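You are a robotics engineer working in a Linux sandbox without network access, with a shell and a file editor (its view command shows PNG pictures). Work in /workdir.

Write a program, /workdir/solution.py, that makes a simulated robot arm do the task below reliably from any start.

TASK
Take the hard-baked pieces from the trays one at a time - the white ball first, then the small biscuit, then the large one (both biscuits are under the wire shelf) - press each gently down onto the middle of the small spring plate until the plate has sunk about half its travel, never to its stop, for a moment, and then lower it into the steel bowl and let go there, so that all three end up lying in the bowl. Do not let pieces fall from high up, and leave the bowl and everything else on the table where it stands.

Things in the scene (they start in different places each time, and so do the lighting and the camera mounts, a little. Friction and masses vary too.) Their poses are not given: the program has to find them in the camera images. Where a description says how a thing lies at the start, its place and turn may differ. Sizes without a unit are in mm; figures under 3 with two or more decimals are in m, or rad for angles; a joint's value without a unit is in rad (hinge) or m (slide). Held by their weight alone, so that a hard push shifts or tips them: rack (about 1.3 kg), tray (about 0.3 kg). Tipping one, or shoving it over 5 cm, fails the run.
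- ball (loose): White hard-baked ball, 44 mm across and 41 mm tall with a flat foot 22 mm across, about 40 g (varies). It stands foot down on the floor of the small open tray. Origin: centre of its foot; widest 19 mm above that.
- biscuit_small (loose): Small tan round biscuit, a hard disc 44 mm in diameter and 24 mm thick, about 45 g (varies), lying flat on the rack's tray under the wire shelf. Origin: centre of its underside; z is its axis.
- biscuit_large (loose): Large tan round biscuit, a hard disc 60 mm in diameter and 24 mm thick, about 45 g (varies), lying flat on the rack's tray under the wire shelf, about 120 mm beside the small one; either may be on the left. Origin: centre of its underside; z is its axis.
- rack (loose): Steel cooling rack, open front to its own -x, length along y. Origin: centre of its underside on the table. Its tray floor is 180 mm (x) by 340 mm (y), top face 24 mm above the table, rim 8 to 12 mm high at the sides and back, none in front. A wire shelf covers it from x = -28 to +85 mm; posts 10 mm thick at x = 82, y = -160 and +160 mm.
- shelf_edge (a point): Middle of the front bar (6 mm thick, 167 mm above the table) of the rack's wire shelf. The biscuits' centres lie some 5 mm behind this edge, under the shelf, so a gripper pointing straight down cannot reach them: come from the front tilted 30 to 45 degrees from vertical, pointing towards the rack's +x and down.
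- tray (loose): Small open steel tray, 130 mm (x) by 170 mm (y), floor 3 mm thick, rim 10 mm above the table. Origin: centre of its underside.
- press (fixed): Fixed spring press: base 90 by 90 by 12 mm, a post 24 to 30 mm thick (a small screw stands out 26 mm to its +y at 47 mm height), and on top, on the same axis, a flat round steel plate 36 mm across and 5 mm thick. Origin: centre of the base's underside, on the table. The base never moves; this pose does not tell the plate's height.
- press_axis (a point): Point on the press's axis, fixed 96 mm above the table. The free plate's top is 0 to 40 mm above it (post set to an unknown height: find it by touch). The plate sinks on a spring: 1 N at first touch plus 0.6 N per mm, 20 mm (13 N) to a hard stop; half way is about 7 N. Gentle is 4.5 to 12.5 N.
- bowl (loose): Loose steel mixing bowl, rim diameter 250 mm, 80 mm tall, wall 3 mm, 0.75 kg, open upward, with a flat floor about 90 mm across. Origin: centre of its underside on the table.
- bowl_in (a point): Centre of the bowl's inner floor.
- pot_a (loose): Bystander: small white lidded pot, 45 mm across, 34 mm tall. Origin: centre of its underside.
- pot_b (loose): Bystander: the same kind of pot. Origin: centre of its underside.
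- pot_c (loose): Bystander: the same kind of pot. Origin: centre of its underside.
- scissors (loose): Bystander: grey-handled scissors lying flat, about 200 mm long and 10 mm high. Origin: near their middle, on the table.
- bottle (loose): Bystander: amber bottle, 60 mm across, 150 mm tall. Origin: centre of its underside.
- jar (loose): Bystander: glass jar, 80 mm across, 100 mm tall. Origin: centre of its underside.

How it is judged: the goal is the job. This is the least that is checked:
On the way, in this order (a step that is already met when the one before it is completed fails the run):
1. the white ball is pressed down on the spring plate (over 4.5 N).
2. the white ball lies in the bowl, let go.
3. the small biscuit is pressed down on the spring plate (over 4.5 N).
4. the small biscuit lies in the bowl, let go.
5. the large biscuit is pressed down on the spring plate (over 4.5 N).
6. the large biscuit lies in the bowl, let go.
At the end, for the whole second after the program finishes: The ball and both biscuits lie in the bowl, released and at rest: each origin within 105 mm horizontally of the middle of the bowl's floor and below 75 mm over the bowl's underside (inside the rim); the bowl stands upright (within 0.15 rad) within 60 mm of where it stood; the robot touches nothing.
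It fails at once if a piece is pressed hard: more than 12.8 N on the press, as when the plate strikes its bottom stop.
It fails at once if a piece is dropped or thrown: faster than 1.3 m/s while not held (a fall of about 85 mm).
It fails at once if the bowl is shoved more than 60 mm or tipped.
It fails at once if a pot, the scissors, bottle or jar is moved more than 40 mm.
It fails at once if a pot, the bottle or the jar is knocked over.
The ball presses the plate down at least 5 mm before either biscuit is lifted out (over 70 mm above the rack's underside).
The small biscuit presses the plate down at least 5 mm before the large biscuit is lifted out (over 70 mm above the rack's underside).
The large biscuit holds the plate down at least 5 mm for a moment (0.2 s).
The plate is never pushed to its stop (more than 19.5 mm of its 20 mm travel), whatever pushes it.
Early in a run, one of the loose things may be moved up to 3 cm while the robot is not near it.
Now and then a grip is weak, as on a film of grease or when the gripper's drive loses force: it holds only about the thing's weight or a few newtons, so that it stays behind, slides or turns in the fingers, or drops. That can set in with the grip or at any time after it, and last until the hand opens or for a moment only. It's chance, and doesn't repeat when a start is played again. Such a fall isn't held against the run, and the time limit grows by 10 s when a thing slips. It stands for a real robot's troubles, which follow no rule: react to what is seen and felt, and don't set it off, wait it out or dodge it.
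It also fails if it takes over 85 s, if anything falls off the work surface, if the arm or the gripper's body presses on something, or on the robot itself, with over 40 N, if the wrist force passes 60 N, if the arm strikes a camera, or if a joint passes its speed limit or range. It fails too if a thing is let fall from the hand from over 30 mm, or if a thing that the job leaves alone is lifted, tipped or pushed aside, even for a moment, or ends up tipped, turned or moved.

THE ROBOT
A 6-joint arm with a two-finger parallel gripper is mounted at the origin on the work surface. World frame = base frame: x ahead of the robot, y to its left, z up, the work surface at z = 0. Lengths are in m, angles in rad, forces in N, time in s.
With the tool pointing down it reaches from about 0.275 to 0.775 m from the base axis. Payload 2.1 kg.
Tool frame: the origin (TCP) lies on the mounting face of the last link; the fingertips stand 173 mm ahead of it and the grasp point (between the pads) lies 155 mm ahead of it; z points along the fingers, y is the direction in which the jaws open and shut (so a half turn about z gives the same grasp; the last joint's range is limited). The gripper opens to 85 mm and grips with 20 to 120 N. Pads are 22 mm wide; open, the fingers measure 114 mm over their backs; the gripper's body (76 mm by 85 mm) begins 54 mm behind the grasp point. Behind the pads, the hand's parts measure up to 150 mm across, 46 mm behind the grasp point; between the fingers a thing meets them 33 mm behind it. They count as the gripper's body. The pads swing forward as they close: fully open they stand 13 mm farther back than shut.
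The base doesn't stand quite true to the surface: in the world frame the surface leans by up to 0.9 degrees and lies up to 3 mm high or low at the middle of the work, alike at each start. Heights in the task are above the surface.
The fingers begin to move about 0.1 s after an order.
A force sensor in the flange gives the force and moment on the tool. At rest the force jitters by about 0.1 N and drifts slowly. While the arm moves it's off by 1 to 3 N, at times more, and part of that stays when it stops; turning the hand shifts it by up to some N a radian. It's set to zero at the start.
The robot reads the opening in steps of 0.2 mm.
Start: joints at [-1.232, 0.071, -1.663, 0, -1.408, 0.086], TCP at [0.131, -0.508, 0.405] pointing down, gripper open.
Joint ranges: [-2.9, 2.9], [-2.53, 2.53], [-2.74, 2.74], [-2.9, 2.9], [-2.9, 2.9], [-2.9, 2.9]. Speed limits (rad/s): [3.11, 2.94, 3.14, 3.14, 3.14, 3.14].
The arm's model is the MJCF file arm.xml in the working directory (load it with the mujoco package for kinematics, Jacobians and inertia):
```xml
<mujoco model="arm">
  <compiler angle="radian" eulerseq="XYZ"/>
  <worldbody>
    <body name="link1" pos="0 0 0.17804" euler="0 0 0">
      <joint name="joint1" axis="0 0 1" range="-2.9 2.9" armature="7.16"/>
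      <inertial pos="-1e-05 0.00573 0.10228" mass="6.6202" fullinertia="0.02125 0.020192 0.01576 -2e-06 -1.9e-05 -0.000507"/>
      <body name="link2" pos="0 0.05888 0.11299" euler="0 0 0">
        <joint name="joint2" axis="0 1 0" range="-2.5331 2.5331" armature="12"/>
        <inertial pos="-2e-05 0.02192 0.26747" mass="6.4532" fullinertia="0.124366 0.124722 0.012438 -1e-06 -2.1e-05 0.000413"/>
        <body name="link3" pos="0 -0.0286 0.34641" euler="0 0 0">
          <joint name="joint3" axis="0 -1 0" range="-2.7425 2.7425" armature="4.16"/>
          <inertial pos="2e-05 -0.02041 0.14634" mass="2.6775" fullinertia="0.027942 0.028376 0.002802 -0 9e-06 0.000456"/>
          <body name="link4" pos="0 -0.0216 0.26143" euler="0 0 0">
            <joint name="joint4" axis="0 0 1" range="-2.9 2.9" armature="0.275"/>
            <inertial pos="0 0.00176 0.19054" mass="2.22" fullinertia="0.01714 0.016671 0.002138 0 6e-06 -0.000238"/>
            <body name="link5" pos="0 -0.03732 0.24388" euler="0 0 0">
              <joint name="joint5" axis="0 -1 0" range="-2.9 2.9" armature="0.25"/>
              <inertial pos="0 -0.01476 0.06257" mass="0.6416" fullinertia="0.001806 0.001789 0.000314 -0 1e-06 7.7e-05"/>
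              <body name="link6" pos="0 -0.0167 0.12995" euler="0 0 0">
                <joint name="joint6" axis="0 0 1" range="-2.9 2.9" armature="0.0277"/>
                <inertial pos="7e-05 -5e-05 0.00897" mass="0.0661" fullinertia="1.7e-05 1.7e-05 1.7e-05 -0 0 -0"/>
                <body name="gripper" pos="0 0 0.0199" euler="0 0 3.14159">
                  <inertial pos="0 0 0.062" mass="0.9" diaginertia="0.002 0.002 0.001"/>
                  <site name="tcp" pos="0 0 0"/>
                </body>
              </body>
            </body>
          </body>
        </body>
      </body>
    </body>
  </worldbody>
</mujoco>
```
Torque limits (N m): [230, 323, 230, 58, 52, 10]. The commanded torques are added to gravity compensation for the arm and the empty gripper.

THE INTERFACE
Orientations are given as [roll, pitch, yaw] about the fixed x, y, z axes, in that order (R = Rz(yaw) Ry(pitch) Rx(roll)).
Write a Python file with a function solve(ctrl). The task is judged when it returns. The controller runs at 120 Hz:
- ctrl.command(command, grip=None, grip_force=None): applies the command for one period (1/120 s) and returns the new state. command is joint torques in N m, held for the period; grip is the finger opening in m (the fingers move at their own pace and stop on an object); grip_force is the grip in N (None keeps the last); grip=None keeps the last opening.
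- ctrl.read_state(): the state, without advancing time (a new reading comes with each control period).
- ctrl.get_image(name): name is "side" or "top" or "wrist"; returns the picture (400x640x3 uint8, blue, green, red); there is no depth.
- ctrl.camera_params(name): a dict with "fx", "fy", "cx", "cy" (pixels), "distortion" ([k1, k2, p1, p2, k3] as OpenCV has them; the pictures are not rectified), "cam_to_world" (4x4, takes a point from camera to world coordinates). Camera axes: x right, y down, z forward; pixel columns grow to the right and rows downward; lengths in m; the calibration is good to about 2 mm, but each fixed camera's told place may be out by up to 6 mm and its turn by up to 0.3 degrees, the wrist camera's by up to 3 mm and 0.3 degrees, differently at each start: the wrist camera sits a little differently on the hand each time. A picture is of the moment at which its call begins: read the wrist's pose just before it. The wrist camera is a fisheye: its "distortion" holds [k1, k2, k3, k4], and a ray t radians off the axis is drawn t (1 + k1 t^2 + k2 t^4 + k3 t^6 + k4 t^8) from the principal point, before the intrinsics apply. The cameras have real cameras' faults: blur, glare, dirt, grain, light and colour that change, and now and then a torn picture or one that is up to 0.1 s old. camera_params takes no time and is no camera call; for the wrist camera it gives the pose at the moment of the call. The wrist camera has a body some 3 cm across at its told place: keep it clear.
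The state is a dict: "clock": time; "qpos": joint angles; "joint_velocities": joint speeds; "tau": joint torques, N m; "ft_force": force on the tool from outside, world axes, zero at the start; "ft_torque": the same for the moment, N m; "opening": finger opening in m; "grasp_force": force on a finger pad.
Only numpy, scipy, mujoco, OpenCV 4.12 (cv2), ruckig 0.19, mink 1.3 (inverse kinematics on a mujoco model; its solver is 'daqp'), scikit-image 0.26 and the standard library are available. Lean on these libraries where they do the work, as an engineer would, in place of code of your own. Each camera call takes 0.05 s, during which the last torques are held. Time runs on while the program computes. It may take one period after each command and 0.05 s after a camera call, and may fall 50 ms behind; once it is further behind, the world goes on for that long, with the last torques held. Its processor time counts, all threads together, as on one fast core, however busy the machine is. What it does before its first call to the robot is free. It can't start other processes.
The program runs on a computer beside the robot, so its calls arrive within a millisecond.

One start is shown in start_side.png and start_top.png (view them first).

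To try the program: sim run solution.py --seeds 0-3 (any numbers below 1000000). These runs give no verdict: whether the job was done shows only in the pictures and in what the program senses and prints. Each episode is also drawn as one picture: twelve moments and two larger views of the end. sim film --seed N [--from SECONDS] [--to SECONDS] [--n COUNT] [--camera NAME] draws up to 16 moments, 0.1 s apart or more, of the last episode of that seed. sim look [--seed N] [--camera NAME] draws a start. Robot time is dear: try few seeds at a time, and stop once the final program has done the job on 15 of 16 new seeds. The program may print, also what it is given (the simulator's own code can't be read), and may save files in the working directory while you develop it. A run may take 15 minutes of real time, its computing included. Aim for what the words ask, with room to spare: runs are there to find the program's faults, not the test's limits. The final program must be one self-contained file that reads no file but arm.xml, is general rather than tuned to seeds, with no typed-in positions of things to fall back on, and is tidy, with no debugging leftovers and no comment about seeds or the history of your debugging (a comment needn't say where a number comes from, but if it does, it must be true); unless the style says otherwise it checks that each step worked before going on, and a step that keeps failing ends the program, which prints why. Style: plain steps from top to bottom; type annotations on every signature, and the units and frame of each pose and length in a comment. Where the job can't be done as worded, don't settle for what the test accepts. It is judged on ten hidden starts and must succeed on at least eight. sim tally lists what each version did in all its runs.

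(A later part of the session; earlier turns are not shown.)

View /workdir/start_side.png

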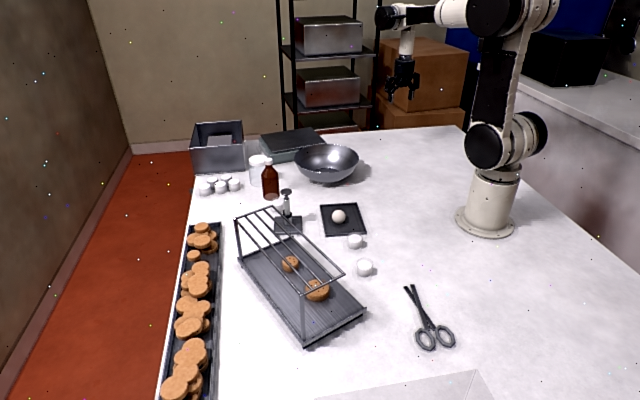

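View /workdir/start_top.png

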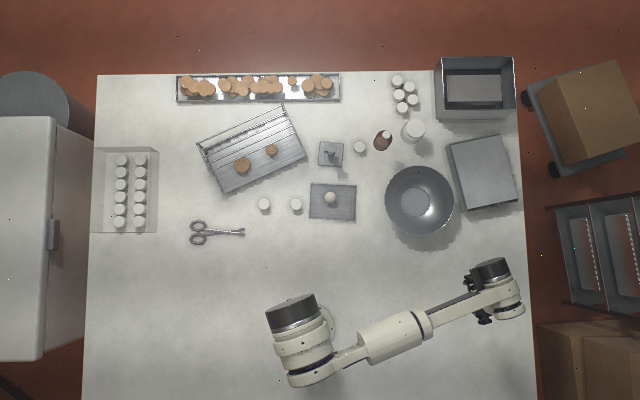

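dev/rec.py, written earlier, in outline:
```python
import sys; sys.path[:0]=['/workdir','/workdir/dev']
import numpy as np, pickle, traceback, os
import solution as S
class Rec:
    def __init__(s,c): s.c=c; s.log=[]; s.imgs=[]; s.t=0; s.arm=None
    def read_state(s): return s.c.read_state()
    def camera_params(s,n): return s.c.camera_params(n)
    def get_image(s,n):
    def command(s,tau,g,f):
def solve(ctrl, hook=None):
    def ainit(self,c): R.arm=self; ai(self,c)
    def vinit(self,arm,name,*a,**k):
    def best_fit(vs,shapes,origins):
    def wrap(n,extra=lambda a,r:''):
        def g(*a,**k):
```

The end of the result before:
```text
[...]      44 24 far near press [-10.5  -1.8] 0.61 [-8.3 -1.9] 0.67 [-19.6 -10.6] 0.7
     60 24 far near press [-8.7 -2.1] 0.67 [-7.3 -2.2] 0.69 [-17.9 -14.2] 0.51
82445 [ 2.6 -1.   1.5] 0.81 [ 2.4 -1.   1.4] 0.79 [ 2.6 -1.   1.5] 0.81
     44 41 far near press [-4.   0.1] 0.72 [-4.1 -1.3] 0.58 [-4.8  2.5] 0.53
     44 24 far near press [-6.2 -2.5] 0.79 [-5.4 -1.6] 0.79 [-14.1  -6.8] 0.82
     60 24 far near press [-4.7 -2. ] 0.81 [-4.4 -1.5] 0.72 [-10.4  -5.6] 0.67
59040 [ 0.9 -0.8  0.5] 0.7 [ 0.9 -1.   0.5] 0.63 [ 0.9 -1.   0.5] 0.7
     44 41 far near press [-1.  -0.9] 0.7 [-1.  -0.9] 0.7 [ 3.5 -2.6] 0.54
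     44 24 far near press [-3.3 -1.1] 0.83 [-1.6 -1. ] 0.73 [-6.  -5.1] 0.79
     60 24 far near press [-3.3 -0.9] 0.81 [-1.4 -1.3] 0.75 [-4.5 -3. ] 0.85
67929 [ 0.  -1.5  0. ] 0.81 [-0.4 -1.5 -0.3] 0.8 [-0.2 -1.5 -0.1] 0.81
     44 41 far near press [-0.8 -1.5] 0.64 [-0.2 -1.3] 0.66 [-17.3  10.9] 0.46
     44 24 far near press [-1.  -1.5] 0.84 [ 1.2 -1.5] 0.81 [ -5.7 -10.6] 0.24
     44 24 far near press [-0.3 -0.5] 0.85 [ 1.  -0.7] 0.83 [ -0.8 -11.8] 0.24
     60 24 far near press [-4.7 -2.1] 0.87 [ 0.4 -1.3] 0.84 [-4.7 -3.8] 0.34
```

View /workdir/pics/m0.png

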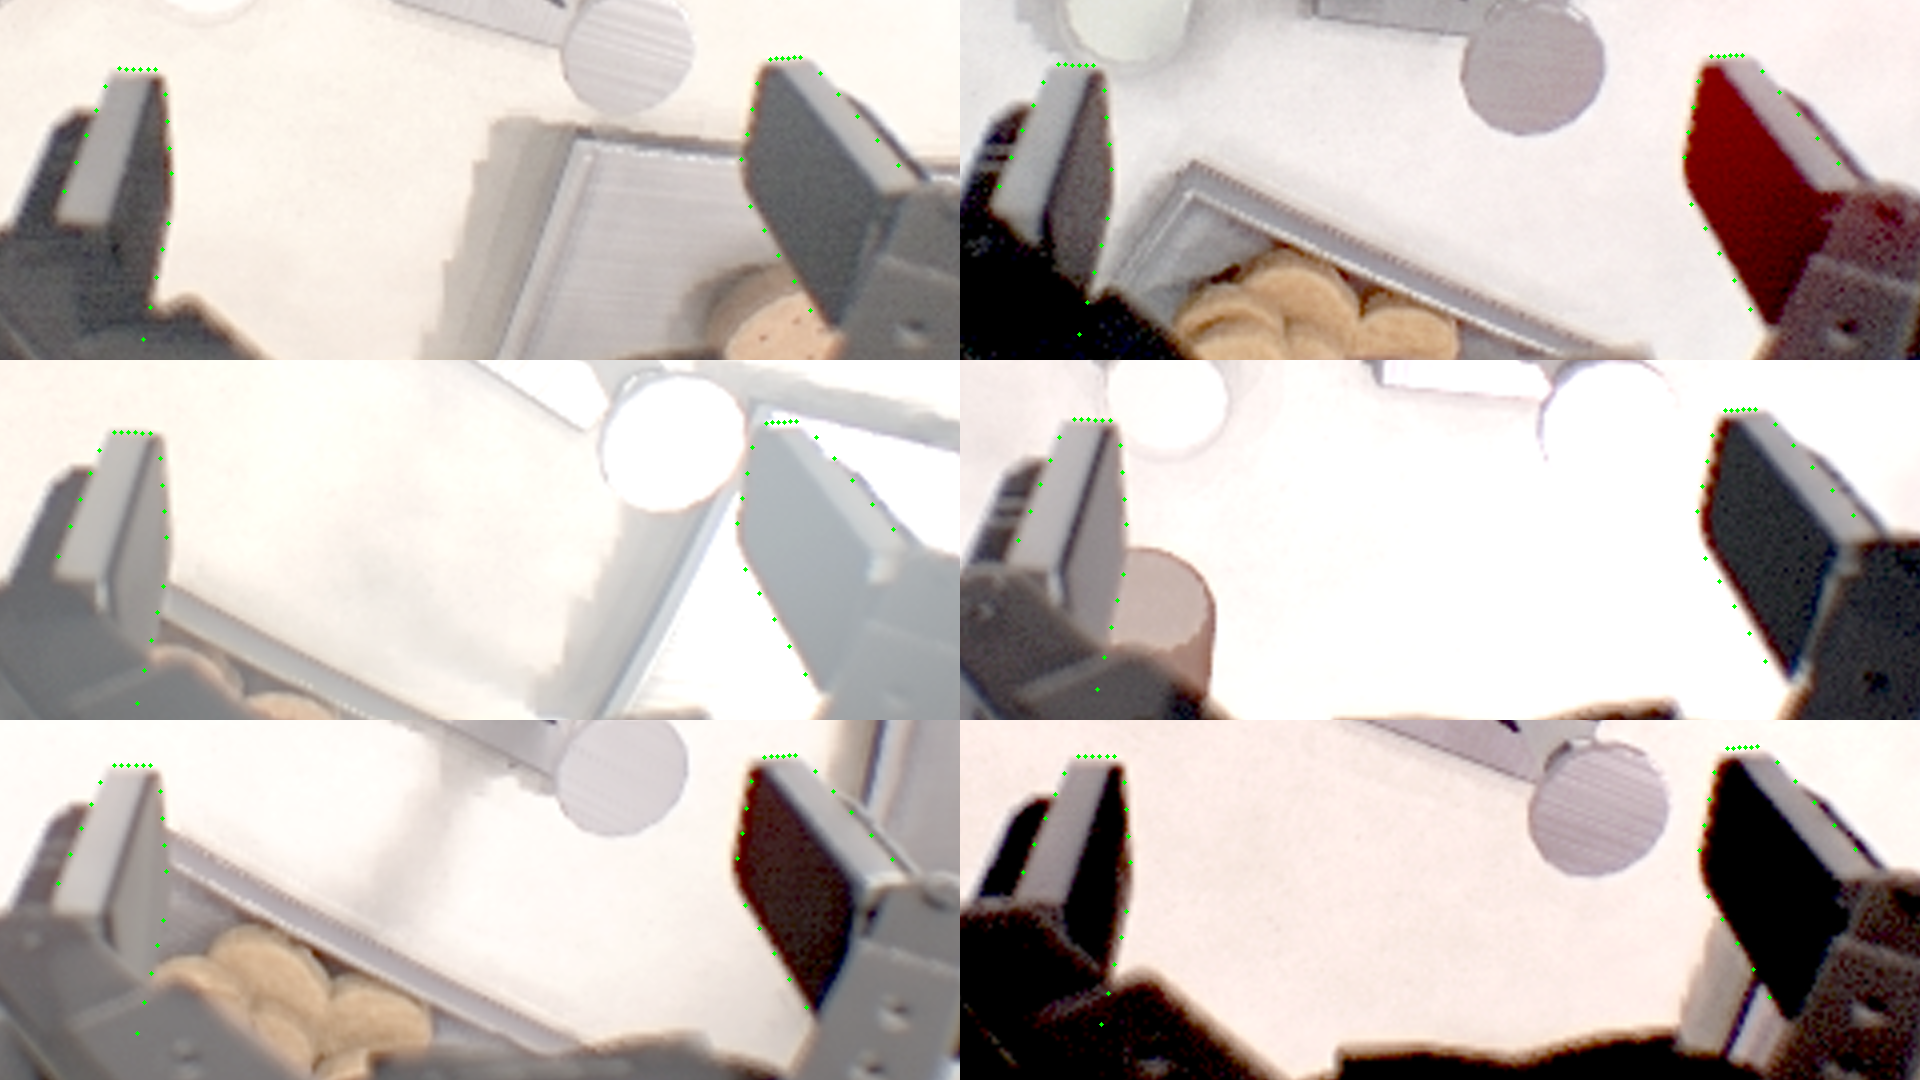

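```bash
cd /workdir; cat > dev/inj.py <<'E'
import sys; sys.path[:0]=['/workdir','/workdir/dev']
import rec
def make(drops=(),flags=()):
    """drops: (step name, piece word, delay); flags: piece words flagged as slid on the plate"""
    def hook(S,R,ev):
        st=dict(t=None); todo=list(drops); fl=list(flags); cur={}
        for n in('press','place'):
            def mk(n,f):
                def g(arm,scene,piece):
                    cur['p']=piece
                    for d in todo[:]:
                        if d[0]==n and d[1] in piece.name: st['t']=R.t+d[2]; todo.remove(d); break
                    return f(arm,scene,piece)
                return g
            setattr(S,n,mk(n,getattr(S,n)))
        pp=S.push_plate
        def push(a,l):
            r=pp(a,l)
            for w in fl[:]:
                if w in cur['p'].name: fl.remove(w); cur['p'].shifted=True
            return r
        S.push_plate=push
        c=R.command
        def command(tau,g,f):
            if st['t'] is not None and st['t']<R.t<st['t']+.22: g=.07
            return c(tau,g,f)
        R.command=command
    return lambda ctrl: rec.solve(ctrl,hook)
E
mk(){ printf "import sys; sys.path[:0]=['/workdir/dev']\nimport inj\nsolve=inj.make($2)\n" > dev/$1.py; }
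mk ia "flags=('ball','small','large')"; mk ib "drops=(('press','small',.5),)"
sim run dev/ia.py --seeds 6; sim run dev/ib.py --seeds 7;  for k in 95097 54768; do python dev/show.py $k | grep -vE "sight_in|measure_in"; done
```

```text
seed 6: ran (62.58 s, 0.53 s of it while the program computed)
  peaks (forces smoothed over 0.04 s; joint_speed as a share of its limit): {'wrist_N': 14.03, 'joint_speed': 0.71}
  printed:
    All three pieces are pressed and lie in the bowl.
    key 95097 end 61.125 | 
seed 6 drawn, picture: /workdir/pics/film_25_6.png
1 run
seed 7: ran (59.93 s, 0.49 s of it while the program computed)
  peaks (forces smoothed over 0.04 s; joint_speed as a share of its limit): {'wrist_N': 11.2, 'joint_speed': 0.72}
  printed:
    Setback: the small biscuit has left the fingers
    All three pieces are pressed and lie in the bowl.
    key 54768 end 58.475 |  29.4- 29.4 measure_in_hand SETBACK the small biscuit has left the fingers ;  28.1- 29.4 press SETBACK the small biscuit has left the fingers
seed 7 drawn, picture: /workdir/pics/film_26_7.png
1 run
  0.0-  0.4 survey 
  3.6-  3.6 calibrate_camera [ 3.  -1.8  1.8]
  0.4-  3.6 measure_press s=0.56 [ 686.6 -111.     0. ] top 118.0 z 8.0
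  3.6-  3.6 choose head 24 rel 26 tilt 0 gap 13.0
  5.0-  5.0 measure_piece s=0.57 white ball [465.  -11.8  22. ]
  5.0-  5.0 choose head 24 rel 25 tilt 0 gap 16.4
  6.0-  6.0 measure_piece s=0.64 white ball [465.6 -11.2  22. ]
  7.2-  7.2 touch True after 8.6
  7.5-  8.1 close_on 41.4 50N centre [465.2 -11.5  23.4] exp [-0.   0.   4.5]
  3.6-  9.6 pick 
  9.6-  9.6 choose head 29 rel 38 tilt 0 gap 53.8
 11.5- 13.9 push_plate F=7.55 excess=-0.1 z=130.1
 15.1- 15.6 close_on 41.4 50N centre [ 686.6 -111.   136.5] exp [ 0.  -0.   4.5]
 14.0- 15.6 regrip 
 16.1- 18.5 push_plate F=7.27 excess=-0.5 z=131.2
  9.6- 19.3 press 
 19.3- 19.3 choose head 11 rel 37 tilt 0 gap 9.4
 20.3- 20.3 measure_bowl s=0.68 [ 518.4 -260.6    0. ]
 20.3- 20.3 choose head 11 rel 37 tilt 0 gap 9.4
 22.2- 22.2 touch True after 15.6
 19.3- 23.3 place 
 23.4- 23.4 measure_piece s=0.57 white ball [ 553.2 -264.1   22. ]
 23.3- 23.4 find_again 
 23.4- 23.4 choose head 30 rel 14 tilt 41 gap 22.8
 24.8- 24.8 measure_rack s=0.62 [608. 244.   0.] 32
 24.8- 24.8 measure_piece s=0.63 small biscuit [625.8 185.4  36. ]
 24.8- 24.8 choose head 30 rel 14 tilt 38 gap 20.1
 26.2- 26.2 measure_piece s=0.59 small biscuit [627.  184.8  36. ]
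 27.6- 27.6 touch True after 10.1
 27.9- 28.4 close_on 41.0 49N centre [627.1 184.9  35.9] exp [ 8.   0.  10.2]
 23.4- 30.1 pick 
 30.1- 30.1 choose head 29 rel 38 tilt 38 gap 44.6
 31.9- 33.5 push_plate F=7.07 excess=0.2 z=130.0
 34.7- 35.2 close_on 41.2 50N centre [ 686.6 -111.   127.2] exp [ 8.   0.  10.2]
 33.6- 35.2 regrip 
 35.6- 37.2 push_plate F=7.02 excess=-0.0 z=130.6
 30.1- 38.0 press 
 38.0- 38.0 choose head 11 rel 41 tilt 18 gap 8.2
 39.0- 39.0 measure_piece s=0.68 white ball [ 552.6 -264.1   22. ]
 39.0- 39.0 measure_bowl s=0.63 [ 519. -260.    0.]
 39.0- 39.0 choose head 35 rel 65 tilt 18 gap 8.9
 41.7- 41.7 touch True after 20.0
 38.0- 42.8 place 
 42.9- 42.9 measure_piece s=0.74 small biscuit [ 504.2 -293.5   15. ]
 42.8- 42.9 find_again 
 42.9- 42.9 choose head 41 rel 14 tilt 38 gap 29.0
 44.5- 44.5 measure_rack s=0.67 [610. 246.   0.] 32
 44.5- 44.5 measure_piece s=0.71 large biscuit [559.8 284.4  36. ]
 44.5- 44.5 choose head 41 rel 14 tilt 38 gap 22.3
 45.6- 45.6 measure_piece s=0.65 large biscuit [562.2 286.2  36. ]
 47.0- 47.0 touch True after 9.7
 47.3- 47.8 close_on 56.9 50N centre [561.9 285.9  36.3] exp [6.6 0.  8.4]
 42.9- 49.5 pick 
 49.5- 49.5 choose head 29 rel 38 tilt 38 gap 43.7
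 51.6- 53.0 push_plate F=6.51 excess=0.3 z=128.3
 54.2- 54.6 close_on 56.9 53N centre [ 686.6 -111.   126.8] exp [6.6 0.  8.4]
 53.1- 54.6 regrip 
 55.1- 56.5 push_plate F=6.94 excess=-0.1 z=128.7
 49.5- 57.4 press 
 57.4- 57.4 choose head 11 rel 38 tilt 18 gap 9.6
 58.4- 58.4 measure_piece s=0.59 white ball [ 554.4 -264.7   22. ]
 58.4- 58.4 measure_piece s=0.77 small biscuit [ 504.8 -293.5   15. ]
 58.4- 58.4 measure_bowl s=0.63 [ 519.  -260.6    0. ]
 58.4- 58.4 choose head 11 rel 38 tilt 18 gap 9.6
 59.9- 59.9 touch True after 8.4
 57.4- 61.0 place 
 61.1- 61.1 measure_piece s=0.81 large biscuit [ 483.5 -245.5   15. ]
 61.0- 61.1 find_again 
  0.0-  0.4 survey 
  3.6-  3.6 calibrate_camera [ 2.4 -0.2  1.4]
  0.4-  3.6 measure_press s=0.63 [594.2 -60.4   0. ] top 120.0 z 2.0
  3.6-  3.6 choose head 177 rel 182 tilt 0 gap 10.7
  5.3-  5.3 measure_piece s=0.71 white ball [461.6 -42.8  22. ]
  5.3-  5.3 choose head 21 rel 26 tilt 0 gap 11.0
  7.7-  7.7 measure_piece s=0.47 white ball [461.6 -42.8  22. ]
  9.0-  9.0 touch True after 8.8
  9.3-  9.8 close_on 41.4 50N centre [461.2 -43.1  23.2] exp [ 0.  -0.   4.5]
  3.6- 11.9 pick 
 11.9- 11.9 choose head 32 rel 38 tilt 0 gap 119.8
 13.4- 15.8 push_plate F=7.13 excess=0.3 z=130.1
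 11.9- 16.7 press 
 16.7- 16.7 choose head -9 rel 37 tilt 0 gap 9.7
 18.0- 18.0 measure_bowl s=0.70 [ 349.4 -377.8    0. ]
 18.0- 18.0 choose head -9 rel 37 tilt 0 gap 9.5
 19.9- 19.9 touch True after 15.4
 16.7- 21.0 place 
 21.1- 21.1 measure_piece s=0.65 white ball [ 380.5 -393.8   22. ]
 21.0- 21.1 find_again 
 21.1- 21.1 choose head 41 rel 14 tilt 38 gap 18.2
 22.8- 22.8 measure_rack s=0.68 [650. 270.   0.] 25
 22.8- 22.8 measure_piece s=0.79 small biscuit [608.8 318.   36. ]
 22.8- 22.8 choose head 41 rel 14 tilt 41 gap 17.6
 24.2- 24.2 measure_piece s=0.73 small biscuit [610.6 319.2  36. ]
 25.5- 25.5 touch True after 9.3
 25.8- 26.4 close_on 40.7 49N centre [609.9 318.4  36.7] exp [8.5 0.  9.7]
 21.1- 28.1 pick 
 28.1- 28.1 choose head 32 rel 38 tilt 41 gap 122.4
 28.1- 29.4 press SETBACK the small biscuit has left the fingers
 29.4- 31.2 back_out 
 31.3- 31.3 measure_piece s=0.63 small biscuit [595.4 -49.  128.8]
 31.2- 31.3 find_again 
 31.3- 31.3 choose head 33 rel 38 tilt 0 gap 17.4
 32.5- 32.5 measure_piece s=0.80 small biscuit [593.6 -50.8 128.8]
 32.5- 32.5 choose head 33 rel 38 tilt 0 gap 17.7
 33.0- 33.0 measure_piece s=0.78 small biscuit [593.6 -50.8 128.8]
 33.8- 34.3 close_on 41.2 50N centre [593.6 -50.8 128.8] exp [0.  0.  9.5]
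 31.3- 35.6 pick 
 35.6- 35.6 choose head 32 rel 38 tilt 0 gap 115.6
 36.7- 38.2 push_plate F=7.00 excess=0.4 z=127.6
 35.6- 39.0 press 
 39.0- 39.0 choose head 39 rel 90 tilt 0 gap 10.9
 40.4- 40.4 measure_piece s=0.45 white ball [ 381.1 -393.2   22. ]
 40.4- 40.4 measure_bowl s=0.56 [ 349.4 -377.2    0. ]
 40.4- 40.4 choose head 39 rel 90 tilt 0 gap 10.8
 42.4- 42.4 touch True after 15.9
 39.0- 43.5 place 
 43.6- 43.6 measure_piece s=0.81 small biscuit [ 328.8 -404.5   15. ]
 43.5- 43.6 find_again 
 43.6- 43.6 choose head 31 rel 14 tilt 38 gap 27.1
 45.4- 45.4 measure_rack s=0.62 [650. 270.   0.] 25
 45.4- 45.4 measure_piece s=0.84 large biscuit [656.8 207.   36. ]
 45.4- 45.4 choose head 31 rel 14 tilt 38 gap 22.8
 46.4- 46.4 measure_piece s=0.70 large biscuit [658.6 208.2  36. ]
 47.8- 47.8 touch True after 10.1
 48.1- 48.6 close_on 56.9 51N centre [658.7 208.3  35.9] exp [ 6.6 -0.   8.4]
 43.6- 50.3 pick 
 50.3- 50.3 choose head 32 rel 38 tilt 38 gap 118.2
 52.0- 53.5 push_plate F=7.20 excess=-0.8 z=126.8
 50.3- 54.4 press 
 54.4- 54.4 choose head -9 rel 38 tilt 18 gap 9.3
 55.7- 55.7 measure_piece s=0.62 white ball [ 380.5 -393.8   22. ]
 55.7- 55.7 measure_piece s=0.81 small biscuit [ 328.2 -403.9   15. ]
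 55.7- 55.7 measure_bowl s=0.58 [ 350. -379.    0.]
 55.7- 55.7 choose head -9 rel 38 tilt 18 gap 9.3
 57.3- 57.3 touch True after 9.0
 54.4- 58.4 place 
 58.5- 58.5 measure_piece s=0.73 large biscuit [ 322.1 -352.7   15. ]
 58.4- 58.5 find_again
```

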